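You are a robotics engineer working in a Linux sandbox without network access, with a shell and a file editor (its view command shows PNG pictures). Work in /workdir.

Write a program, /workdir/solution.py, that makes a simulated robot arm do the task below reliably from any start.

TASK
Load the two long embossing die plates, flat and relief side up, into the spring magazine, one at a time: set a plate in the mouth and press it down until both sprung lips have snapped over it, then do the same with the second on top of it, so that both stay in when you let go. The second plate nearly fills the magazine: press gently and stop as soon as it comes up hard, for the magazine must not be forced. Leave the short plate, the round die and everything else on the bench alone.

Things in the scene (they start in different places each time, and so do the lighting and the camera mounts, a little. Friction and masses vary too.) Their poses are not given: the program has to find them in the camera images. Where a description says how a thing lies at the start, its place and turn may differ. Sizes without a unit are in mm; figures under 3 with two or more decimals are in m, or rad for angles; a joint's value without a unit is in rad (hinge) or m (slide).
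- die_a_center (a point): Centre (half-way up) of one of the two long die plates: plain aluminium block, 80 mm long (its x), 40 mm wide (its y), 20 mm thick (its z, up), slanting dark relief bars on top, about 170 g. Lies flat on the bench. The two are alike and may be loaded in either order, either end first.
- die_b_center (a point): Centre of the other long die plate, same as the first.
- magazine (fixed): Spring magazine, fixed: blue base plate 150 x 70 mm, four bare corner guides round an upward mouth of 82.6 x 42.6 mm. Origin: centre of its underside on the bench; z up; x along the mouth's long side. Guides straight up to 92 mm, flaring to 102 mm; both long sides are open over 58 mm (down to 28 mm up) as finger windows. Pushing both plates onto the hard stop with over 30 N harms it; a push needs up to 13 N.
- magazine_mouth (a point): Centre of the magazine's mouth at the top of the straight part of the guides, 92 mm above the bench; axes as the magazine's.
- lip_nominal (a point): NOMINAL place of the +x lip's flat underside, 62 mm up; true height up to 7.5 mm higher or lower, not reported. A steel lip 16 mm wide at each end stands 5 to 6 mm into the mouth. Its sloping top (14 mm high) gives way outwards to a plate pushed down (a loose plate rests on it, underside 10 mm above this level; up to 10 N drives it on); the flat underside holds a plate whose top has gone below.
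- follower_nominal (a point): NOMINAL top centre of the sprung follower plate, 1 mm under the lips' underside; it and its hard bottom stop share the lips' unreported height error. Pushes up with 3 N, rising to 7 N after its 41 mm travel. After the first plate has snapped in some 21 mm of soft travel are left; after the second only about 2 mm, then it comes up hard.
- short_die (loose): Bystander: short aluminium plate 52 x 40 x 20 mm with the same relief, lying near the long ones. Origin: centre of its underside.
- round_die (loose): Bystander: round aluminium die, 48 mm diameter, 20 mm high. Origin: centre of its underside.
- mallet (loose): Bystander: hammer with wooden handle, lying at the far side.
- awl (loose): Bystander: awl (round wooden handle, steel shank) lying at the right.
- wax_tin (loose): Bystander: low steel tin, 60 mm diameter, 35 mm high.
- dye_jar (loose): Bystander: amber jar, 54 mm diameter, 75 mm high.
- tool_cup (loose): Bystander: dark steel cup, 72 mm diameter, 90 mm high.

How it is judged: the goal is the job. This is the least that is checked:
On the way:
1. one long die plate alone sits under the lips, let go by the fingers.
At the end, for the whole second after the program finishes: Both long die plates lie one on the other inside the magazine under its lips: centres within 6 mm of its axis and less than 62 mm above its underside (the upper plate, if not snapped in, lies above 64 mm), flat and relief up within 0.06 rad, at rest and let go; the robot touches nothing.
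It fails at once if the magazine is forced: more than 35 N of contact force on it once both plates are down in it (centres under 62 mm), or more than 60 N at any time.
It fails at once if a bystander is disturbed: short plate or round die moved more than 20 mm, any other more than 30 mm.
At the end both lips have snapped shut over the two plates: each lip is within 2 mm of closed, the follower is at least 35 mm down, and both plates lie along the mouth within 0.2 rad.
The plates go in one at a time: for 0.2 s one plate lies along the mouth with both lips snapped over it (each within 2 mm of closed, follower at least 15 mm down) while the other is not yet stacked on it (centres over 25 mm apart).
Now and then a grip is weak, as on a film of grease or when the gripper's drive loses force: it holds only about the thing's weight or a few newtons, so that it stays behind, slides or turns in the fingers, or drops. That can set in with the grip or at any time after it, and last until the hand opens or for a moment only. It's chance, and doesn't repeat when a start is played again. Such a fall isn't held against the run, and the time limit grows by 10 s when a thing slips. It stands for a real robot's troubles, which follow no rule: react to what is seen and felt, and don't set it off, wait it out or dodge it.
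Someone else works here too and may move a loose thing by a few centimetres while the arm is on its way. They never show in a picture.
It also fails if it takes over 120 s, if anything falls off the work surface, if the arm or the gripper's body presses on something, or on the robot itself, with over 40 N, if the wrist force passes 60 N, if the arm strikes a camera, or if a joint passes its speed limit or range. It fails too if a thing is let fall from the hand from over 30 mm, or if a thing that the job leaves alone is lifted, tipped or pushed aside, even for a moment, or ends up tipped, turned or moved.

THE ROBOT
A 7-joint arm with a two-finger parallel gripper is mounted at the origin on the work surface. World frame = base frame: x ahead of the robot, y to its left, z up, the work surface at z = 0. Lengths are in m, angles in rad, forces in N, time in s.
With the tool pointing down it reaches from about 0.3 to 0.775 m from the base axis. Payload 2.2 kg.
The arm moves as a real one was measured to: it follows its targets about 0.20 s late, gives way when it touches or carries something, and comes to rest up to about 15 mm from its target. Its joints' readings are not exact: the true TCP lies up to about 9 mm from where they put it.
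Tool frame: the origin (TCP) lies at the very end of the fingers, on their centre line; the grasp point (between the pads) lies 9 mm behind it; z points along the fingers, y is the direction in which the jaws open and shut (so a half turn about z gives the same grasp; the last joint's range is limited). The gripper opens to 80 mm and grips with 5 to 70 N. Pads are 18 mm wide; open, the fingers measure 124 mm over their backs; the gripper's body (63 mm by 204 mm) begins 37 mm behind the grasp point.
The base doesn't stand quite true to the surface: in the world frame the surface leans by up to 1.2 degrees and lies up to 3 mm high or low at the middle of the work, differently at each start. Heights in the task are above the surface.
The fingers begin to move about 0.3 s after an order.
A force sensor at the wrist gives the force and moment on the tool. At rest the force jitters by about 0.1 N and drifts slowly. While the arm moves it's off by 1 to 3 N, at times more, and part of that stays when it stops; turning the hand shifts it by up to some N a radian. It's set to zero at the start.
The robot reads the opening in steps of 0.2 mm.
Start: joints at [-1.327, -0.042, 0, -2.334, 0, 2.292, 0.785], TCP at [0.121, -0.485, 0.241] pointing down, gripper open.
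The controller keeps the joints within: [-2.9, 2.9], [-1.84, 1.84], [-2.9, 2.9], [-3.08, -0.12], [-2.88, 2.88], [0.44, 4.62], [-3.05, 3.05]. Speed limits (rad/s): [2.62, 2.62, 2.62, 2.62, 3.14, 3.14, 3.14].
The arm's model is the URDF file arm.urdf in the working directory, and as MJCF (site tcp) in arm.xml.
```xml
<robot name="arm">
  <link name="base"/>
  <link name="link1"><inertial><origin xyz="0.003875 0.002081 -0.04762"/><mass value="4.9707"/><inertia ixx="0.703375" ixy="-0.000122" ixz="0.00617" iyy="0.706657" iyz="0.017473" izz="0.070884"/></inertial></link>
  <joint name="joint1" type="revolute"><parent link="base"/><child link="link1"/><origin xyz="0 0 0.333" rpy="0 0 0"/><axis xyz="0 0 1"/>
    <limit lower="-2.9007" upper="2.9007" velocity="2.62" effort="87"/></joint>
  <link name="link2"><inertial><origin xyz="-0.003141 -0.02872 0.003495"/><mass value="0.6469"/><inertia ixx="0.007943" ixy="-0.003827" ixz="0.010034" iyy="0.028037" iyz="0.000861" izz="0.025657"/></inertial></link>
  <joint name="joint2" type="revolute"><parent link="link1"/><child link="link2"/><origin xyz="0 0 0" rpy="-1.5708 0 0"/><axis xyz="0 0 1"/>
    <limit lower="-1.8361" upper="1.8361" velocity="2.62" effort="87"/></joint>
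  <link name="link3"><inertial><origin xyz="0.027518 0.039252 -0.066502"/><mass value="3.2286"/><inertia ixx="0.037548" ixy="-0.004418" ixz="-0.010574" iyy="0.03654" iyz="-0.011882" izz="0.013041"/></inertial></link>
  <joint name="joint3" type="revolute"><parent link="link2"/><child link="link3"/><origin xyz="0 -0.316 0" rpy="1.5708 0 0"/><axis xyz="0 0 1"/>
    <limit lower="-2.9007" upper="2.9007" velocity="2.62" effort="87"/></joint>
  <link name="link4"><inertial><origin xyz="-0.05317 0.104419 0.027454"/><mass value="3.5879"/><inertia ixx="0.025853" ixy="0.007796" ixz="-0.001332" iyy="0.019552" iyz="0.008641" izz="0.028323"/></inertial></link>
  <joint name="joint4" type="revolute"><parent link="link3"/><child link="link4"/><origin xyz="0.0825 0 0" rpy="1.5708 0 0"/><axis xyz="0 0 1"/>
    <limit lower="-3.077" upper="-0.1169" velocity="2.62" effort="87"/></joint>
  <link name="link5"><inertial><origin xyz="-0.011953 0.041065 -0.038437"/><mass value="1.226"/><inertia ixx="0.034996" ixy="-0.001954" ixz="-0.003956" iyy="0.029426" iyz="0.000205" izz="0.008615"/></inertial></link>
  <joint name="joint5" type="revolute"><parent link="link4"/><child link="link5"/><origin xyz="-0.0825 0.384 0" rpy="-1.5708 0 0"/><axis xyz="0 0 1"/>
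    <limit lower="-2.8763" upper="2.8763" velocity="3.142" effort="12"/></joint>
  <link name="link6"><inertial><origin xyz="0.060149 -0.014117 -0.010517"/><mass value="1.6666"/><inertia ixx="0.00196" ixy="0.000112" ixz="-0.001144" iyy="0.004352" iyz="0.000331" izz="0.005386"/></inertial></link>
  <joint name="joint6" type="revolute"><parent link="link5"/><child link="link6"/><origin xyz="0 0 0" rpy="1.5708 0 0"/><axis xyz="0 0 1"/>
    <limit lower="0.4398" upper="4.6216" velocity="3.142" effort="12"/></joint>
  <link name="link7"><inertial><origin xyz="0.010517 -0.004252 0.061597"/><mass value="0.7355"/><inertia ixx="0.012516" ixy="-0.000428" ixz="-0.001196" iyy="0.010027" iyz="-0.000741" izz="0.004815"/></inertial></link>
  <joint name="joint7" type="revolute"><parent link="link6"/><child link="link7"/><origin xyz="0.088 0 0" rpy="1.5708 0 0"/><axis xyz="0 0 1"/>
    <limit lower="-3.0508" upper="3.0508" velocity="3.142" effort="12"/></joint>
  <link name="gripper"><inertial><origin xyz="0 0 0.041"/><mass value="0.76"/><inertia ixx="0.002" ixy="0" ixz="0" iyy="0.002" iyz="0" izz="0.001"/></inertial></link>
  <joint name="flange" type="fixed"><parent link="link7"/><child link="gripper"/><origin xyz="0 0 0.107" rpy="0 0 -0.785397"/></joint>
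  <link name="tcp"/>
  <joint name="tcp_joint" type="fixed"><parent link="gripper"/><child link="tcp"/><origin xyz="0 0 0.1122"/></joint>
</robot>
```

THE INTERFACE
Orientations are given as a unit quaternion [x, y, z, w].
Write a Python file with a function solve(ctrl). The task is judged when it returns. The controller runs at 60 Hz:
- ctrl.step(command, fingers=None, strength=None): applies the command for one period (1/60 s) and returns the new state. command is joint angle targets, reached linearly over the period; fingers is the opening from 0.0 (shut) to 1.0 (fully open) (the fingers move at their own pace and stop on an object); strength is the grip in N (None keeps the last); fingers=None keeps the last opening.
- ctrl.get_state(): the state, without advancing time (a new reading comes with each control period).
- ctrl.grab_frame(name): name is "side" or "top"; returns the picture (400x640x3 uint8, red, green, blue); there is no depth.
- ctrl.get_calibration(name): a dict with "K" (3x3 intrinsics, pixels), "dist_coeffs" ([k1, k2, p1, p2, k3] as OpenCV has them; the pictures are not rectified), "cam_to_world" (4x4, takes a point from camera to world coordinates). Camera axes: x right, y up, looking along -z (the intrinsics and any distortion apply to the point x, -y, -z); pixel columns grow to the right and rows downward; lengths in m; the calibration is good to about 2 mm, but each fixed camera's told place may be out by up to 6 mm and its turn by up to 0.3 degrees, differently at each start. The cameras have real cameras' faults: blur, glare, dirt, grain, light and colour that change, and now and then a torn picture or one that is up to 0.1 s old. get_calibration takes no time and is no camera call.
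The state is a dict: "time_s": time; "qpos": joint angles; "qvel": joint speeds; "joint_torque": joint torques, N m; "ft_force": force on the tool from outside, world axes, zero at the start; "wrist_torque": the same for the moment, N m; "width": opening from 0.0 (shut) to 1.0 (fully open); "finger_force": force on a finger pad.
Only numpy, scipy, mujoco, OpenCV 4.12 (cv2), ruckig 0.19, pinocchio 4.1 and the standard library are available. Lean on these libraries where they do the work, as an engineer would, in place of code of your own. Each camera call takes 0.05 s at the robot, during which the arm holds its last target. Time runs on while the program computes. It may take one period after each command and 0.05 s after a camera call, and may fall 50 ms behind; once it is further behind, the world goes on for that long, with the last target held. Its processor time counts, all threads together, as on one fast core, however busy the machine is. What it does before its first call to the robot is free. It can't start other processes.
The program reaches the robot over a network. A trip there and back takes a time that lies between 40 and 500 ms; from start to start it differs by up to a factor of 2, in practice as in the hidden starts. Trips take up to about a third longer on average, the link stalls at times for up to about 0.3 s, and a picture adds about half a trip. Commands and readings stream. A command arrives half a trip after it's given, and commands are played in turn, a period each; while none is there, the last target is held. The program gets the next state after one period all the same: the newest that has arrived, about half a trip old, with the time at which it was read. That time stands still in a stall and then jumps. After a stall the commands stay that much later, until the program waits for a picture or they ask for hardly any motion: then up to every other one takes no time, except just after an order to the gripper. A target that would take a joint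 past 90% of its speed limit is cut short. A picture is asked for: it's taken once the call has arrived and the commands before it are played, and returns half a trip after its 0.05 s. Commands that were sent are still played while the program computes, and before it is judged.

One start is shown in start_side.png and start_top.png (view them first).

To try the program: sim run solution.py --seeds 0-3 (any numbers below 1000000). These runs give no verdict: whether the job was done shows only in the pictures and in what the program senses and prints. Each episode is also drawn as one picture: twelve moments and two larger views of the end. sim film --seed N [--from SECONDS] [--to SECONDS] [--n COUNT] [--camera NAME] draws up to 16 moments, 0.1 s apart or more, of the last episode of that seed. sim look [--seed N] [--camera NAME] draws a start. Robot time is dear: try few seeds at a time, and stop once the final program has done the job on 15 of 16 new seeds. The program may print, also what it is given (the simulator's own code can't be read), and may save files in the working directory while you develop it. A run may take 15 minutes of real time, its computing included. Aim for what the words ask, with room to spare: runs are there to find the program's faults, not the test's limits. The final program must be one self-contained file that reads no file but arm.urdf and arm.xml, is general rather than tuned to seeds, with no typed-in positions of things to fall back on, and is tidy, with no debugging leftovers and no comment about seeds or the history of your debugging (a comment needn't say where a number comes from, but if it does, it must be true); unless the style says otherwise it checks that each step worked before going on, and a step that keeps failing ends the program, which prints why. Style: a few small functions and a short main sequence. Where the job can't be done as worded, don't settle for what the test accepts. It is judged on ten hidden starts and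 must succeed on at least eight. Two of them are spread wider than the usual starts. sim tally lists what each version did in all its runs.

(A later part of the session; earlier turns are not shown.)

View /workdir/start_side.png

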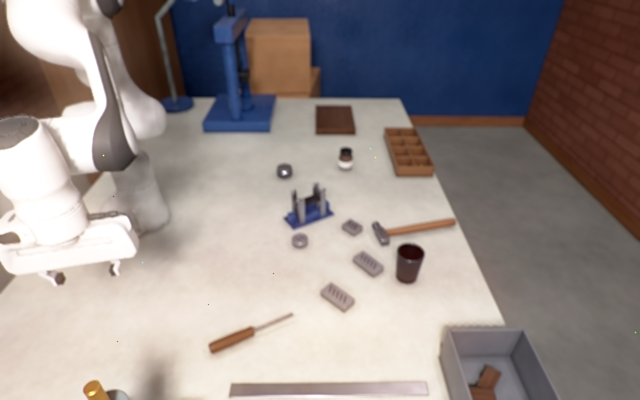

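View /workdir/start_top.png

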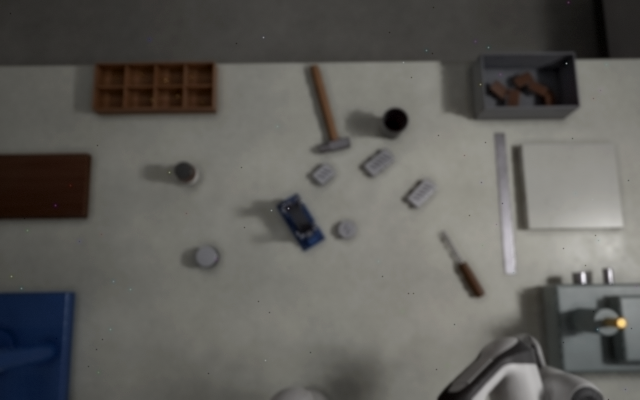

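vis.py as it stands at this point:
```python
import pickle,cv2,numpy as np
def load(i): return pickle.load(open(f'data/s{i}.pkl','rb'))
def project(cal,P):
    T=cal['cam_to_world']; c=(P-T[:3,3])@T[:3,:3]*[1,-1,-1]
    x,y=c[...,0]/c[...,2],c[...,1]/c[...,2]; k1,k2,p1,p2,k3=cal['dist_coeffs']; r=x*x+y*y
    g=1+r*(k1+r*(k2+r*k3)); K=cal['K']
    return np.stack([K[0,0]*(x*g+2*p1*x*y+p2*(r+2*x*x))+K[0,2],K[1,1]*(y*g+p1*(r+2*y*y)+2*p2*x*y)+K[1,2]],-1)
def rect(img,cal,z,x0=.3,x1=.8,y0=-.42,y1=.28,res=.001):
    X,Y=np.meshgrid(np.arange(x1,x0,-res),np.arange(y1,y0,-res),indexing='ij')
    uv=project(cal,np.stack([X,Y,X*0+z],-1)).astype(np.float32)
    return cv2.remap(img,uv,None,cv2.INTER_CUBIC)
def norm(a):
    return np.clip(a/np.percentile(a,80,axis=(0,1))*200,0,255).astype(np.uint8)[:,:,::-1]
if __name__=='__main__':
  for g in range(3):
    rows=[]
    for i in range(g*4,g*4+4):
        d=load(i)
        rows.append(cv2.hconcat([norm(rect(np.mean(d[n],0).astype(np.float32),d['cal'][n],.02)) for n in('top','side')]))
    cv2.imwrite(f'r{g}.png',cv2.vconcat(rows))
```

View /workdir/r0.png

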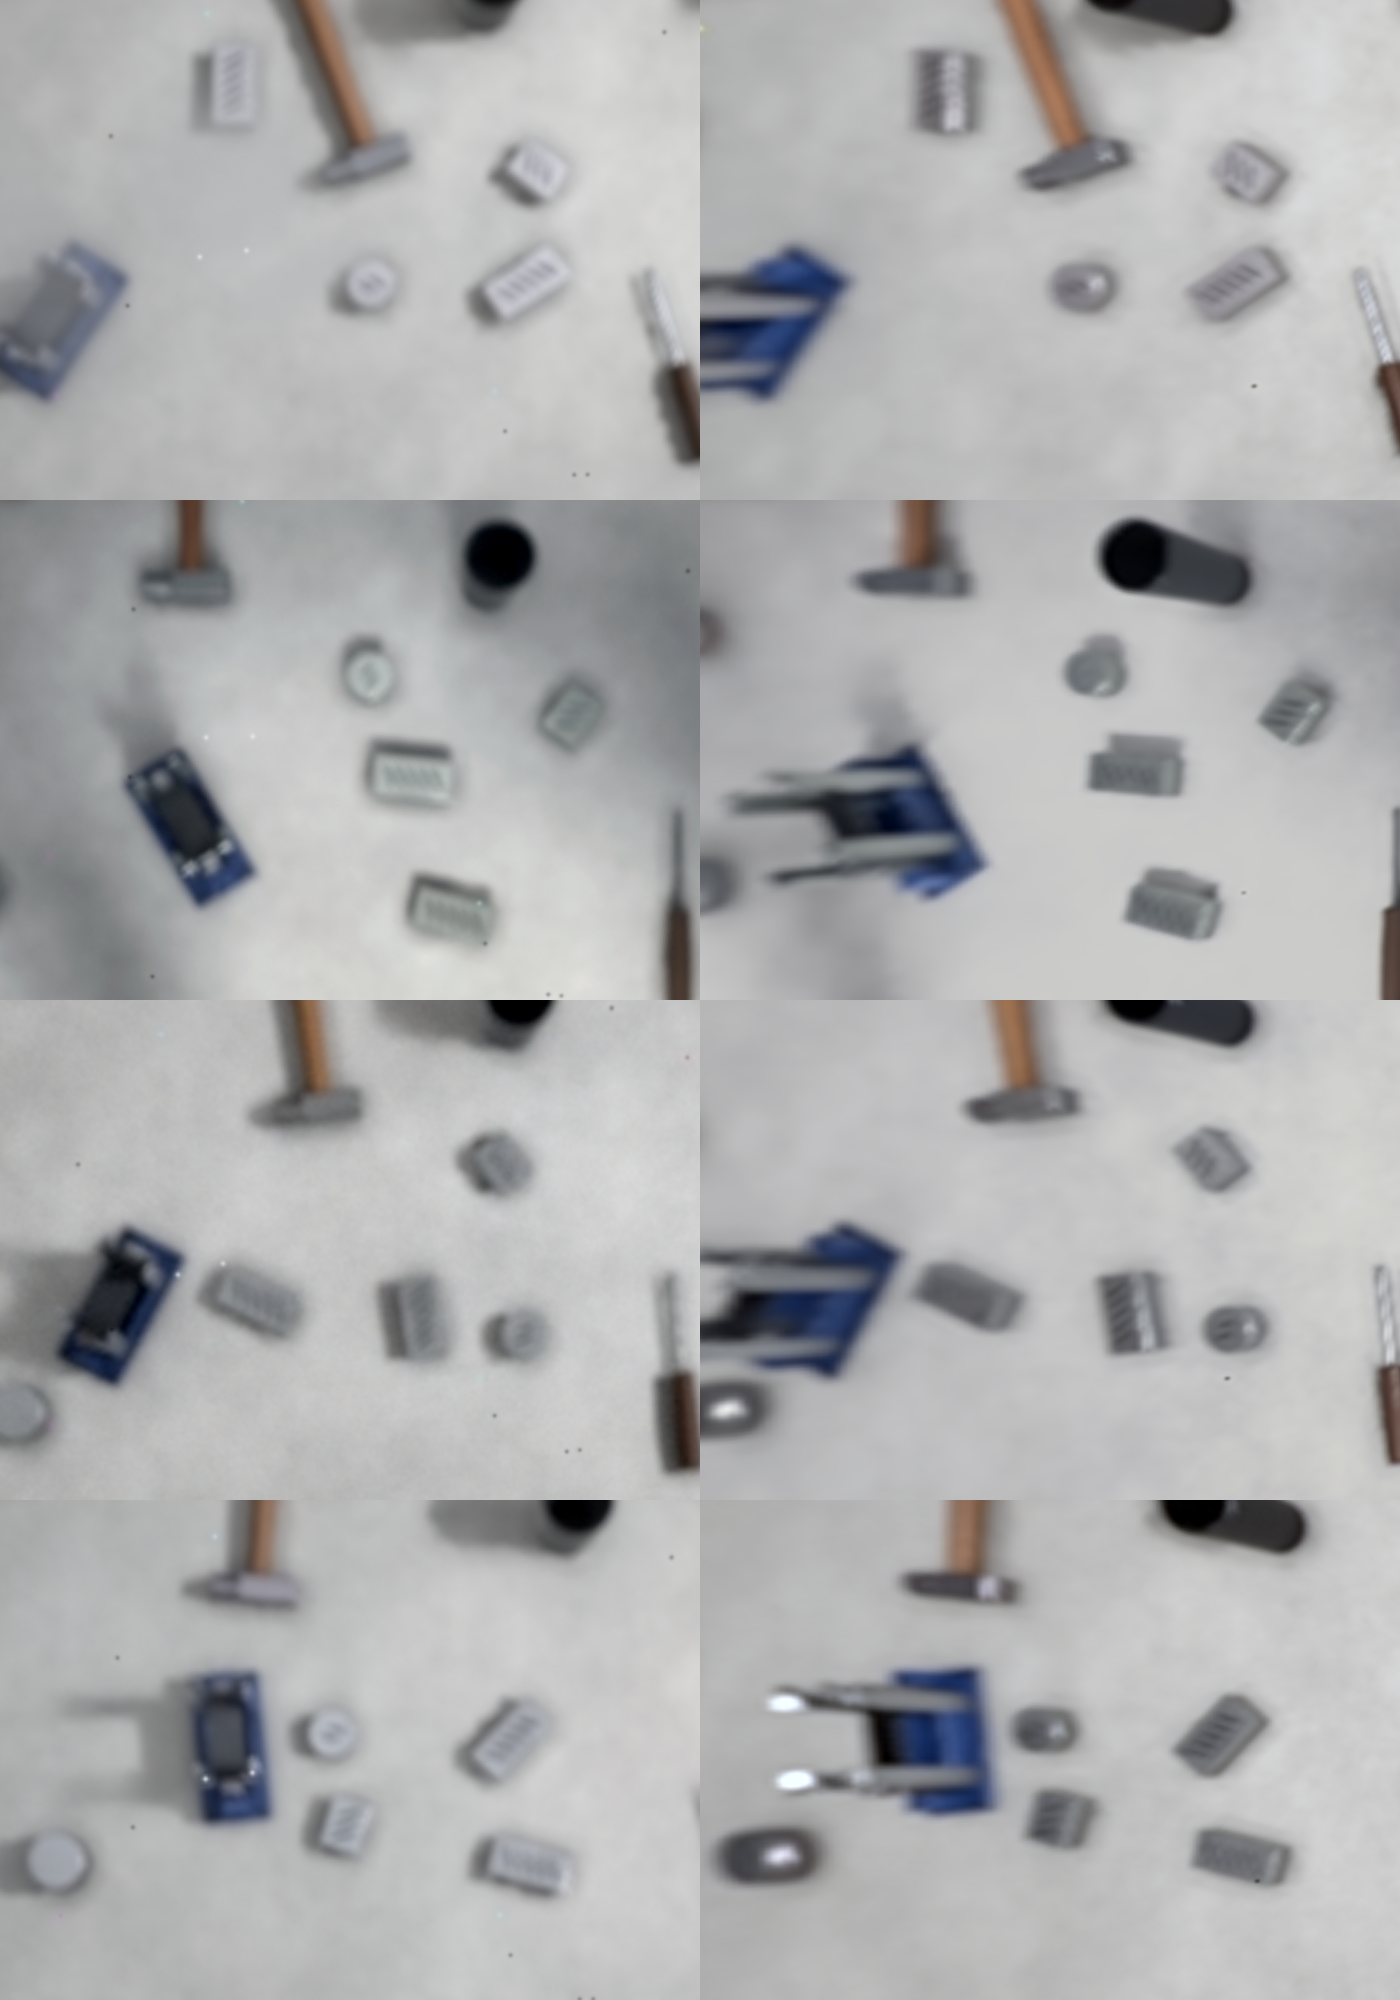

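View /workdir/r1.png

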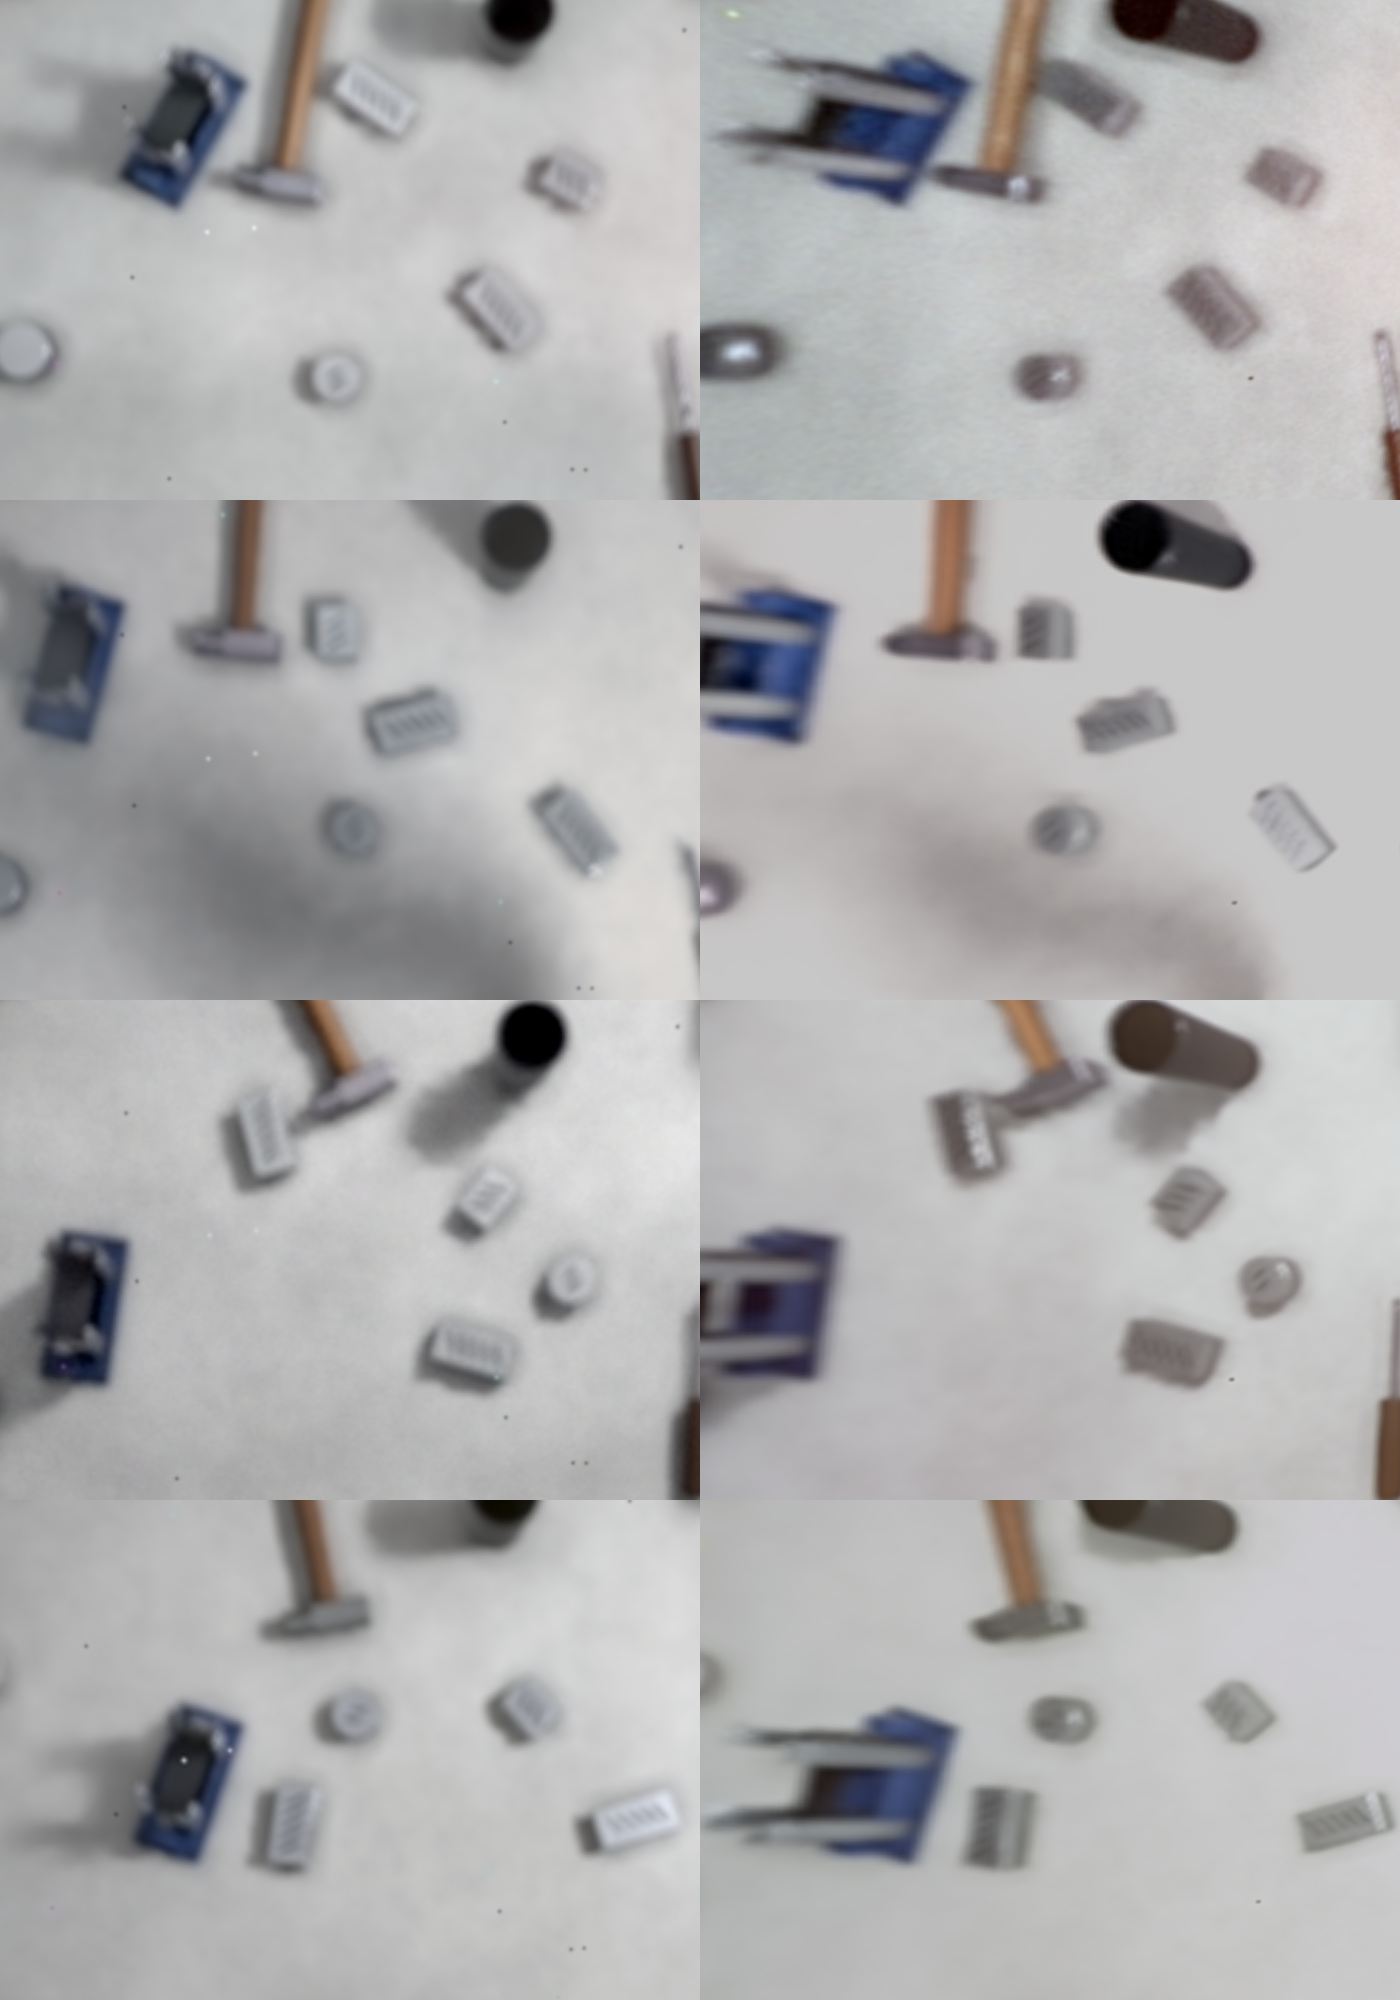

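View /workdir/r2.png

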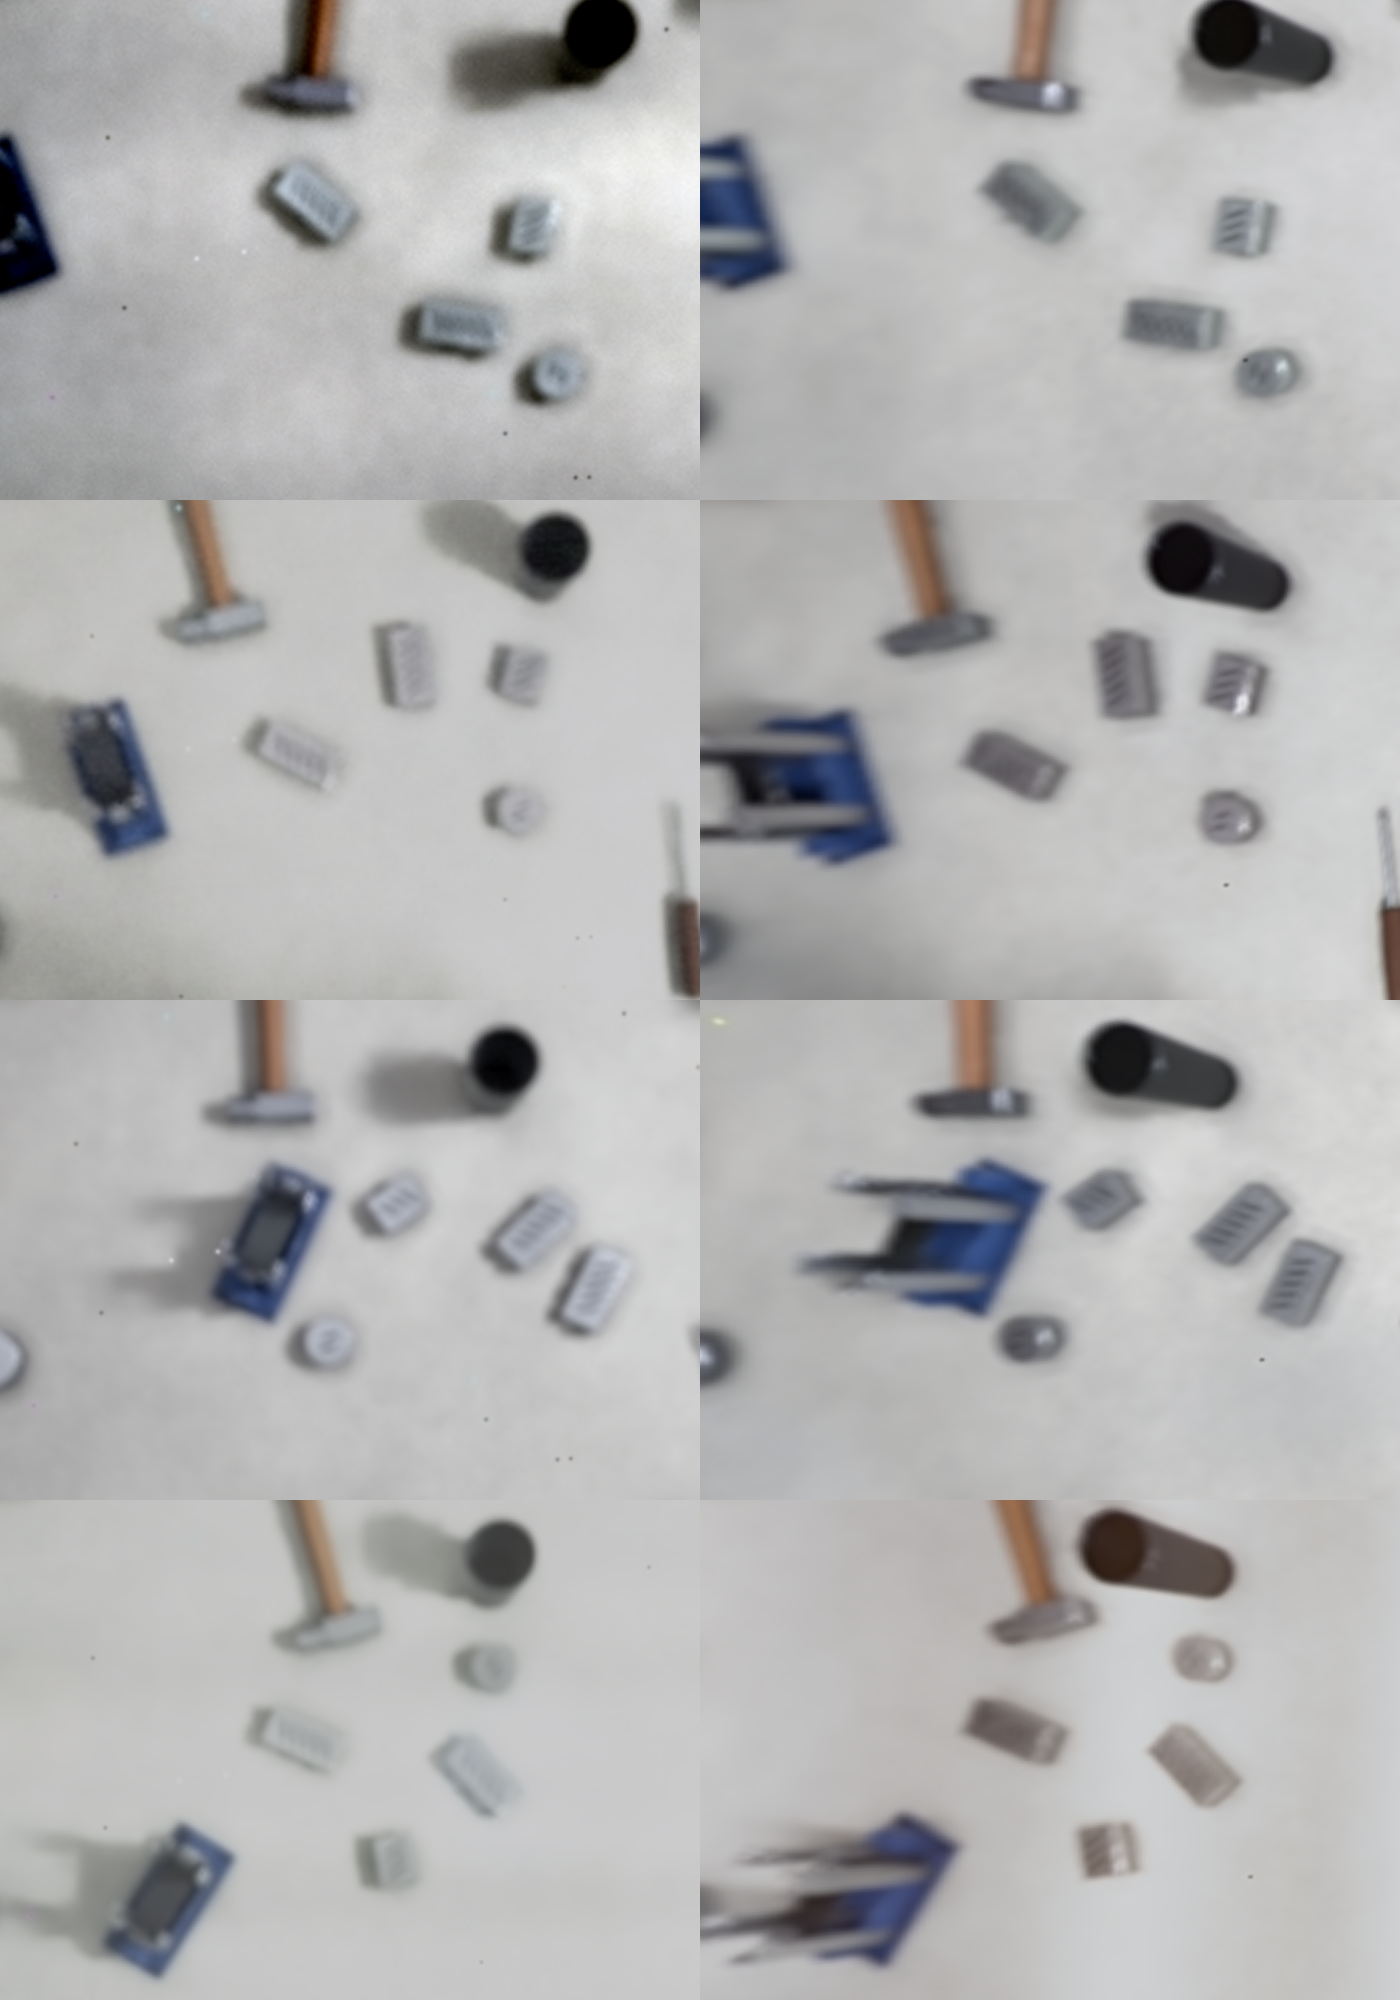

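```bash
cd /workdir; sim look --seed 3; sim look --seed 3 --camera foo; sim film --seed 3 --n 2; ls -la pics; sim tally
```

```bash
cd /workdir; cat > magz.py <<'E'
from vis import *
import sys
M={0:(.48,.22),1:(.475,.09),2:(.495,.16),3:(.555,.055),4:(.67,.10),5:(.635,.205),6:(.49,.195),7:(.515,.09),9:(.52,.165),10:(.56,.005),11:(.40,.11),8:(.58,.285)}
rows=[]
for n in('side','top'):
  t=[]
  for i,(x,y) in M.items():
    d=load(i);u,v=project(d['cal'][n],np.array([x,y,.04])).astype(int)
    a=np.mean(d[n],0)[v-35:v+35,u-35:u+35]
    t.append(cv2.resize(norm(a),None,fx=6,fy=6,interpolation=cv2.INTER_CUBIC))
  cv2.imwrite(f'mag_{n}.png',cv2.vconcat([cv2.hconcat(t[r*4:r*4+4]) for r in range(3)]))
E
python3 magz.py
```

View /workdir/mag_side.png

View /workdir/mag_top.png

```text
picture: /workdir/pics/look_1.png
picture: /workdir/pics/part_0_3.png
total 664
drwxr-xr-x 2 agent agent   4096 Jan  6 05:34 .
drwxr-xr-x 4 agent agent   4096 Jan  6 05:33 ..
-rw-r--r-- 1 agent agent 290024 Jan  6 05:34 look_1.png
-rw-r--r-- 1 agent agent 377847 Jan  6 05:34 part_0_3.png
version 1, grab.py: 12 runs, on seeds 0-11; peak wrist force 0 N, highest fall 0 mm, largest shift of a thing to be left alone 0 mm
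The program as it stands hasn't run.
refused: cameras: side, top
```

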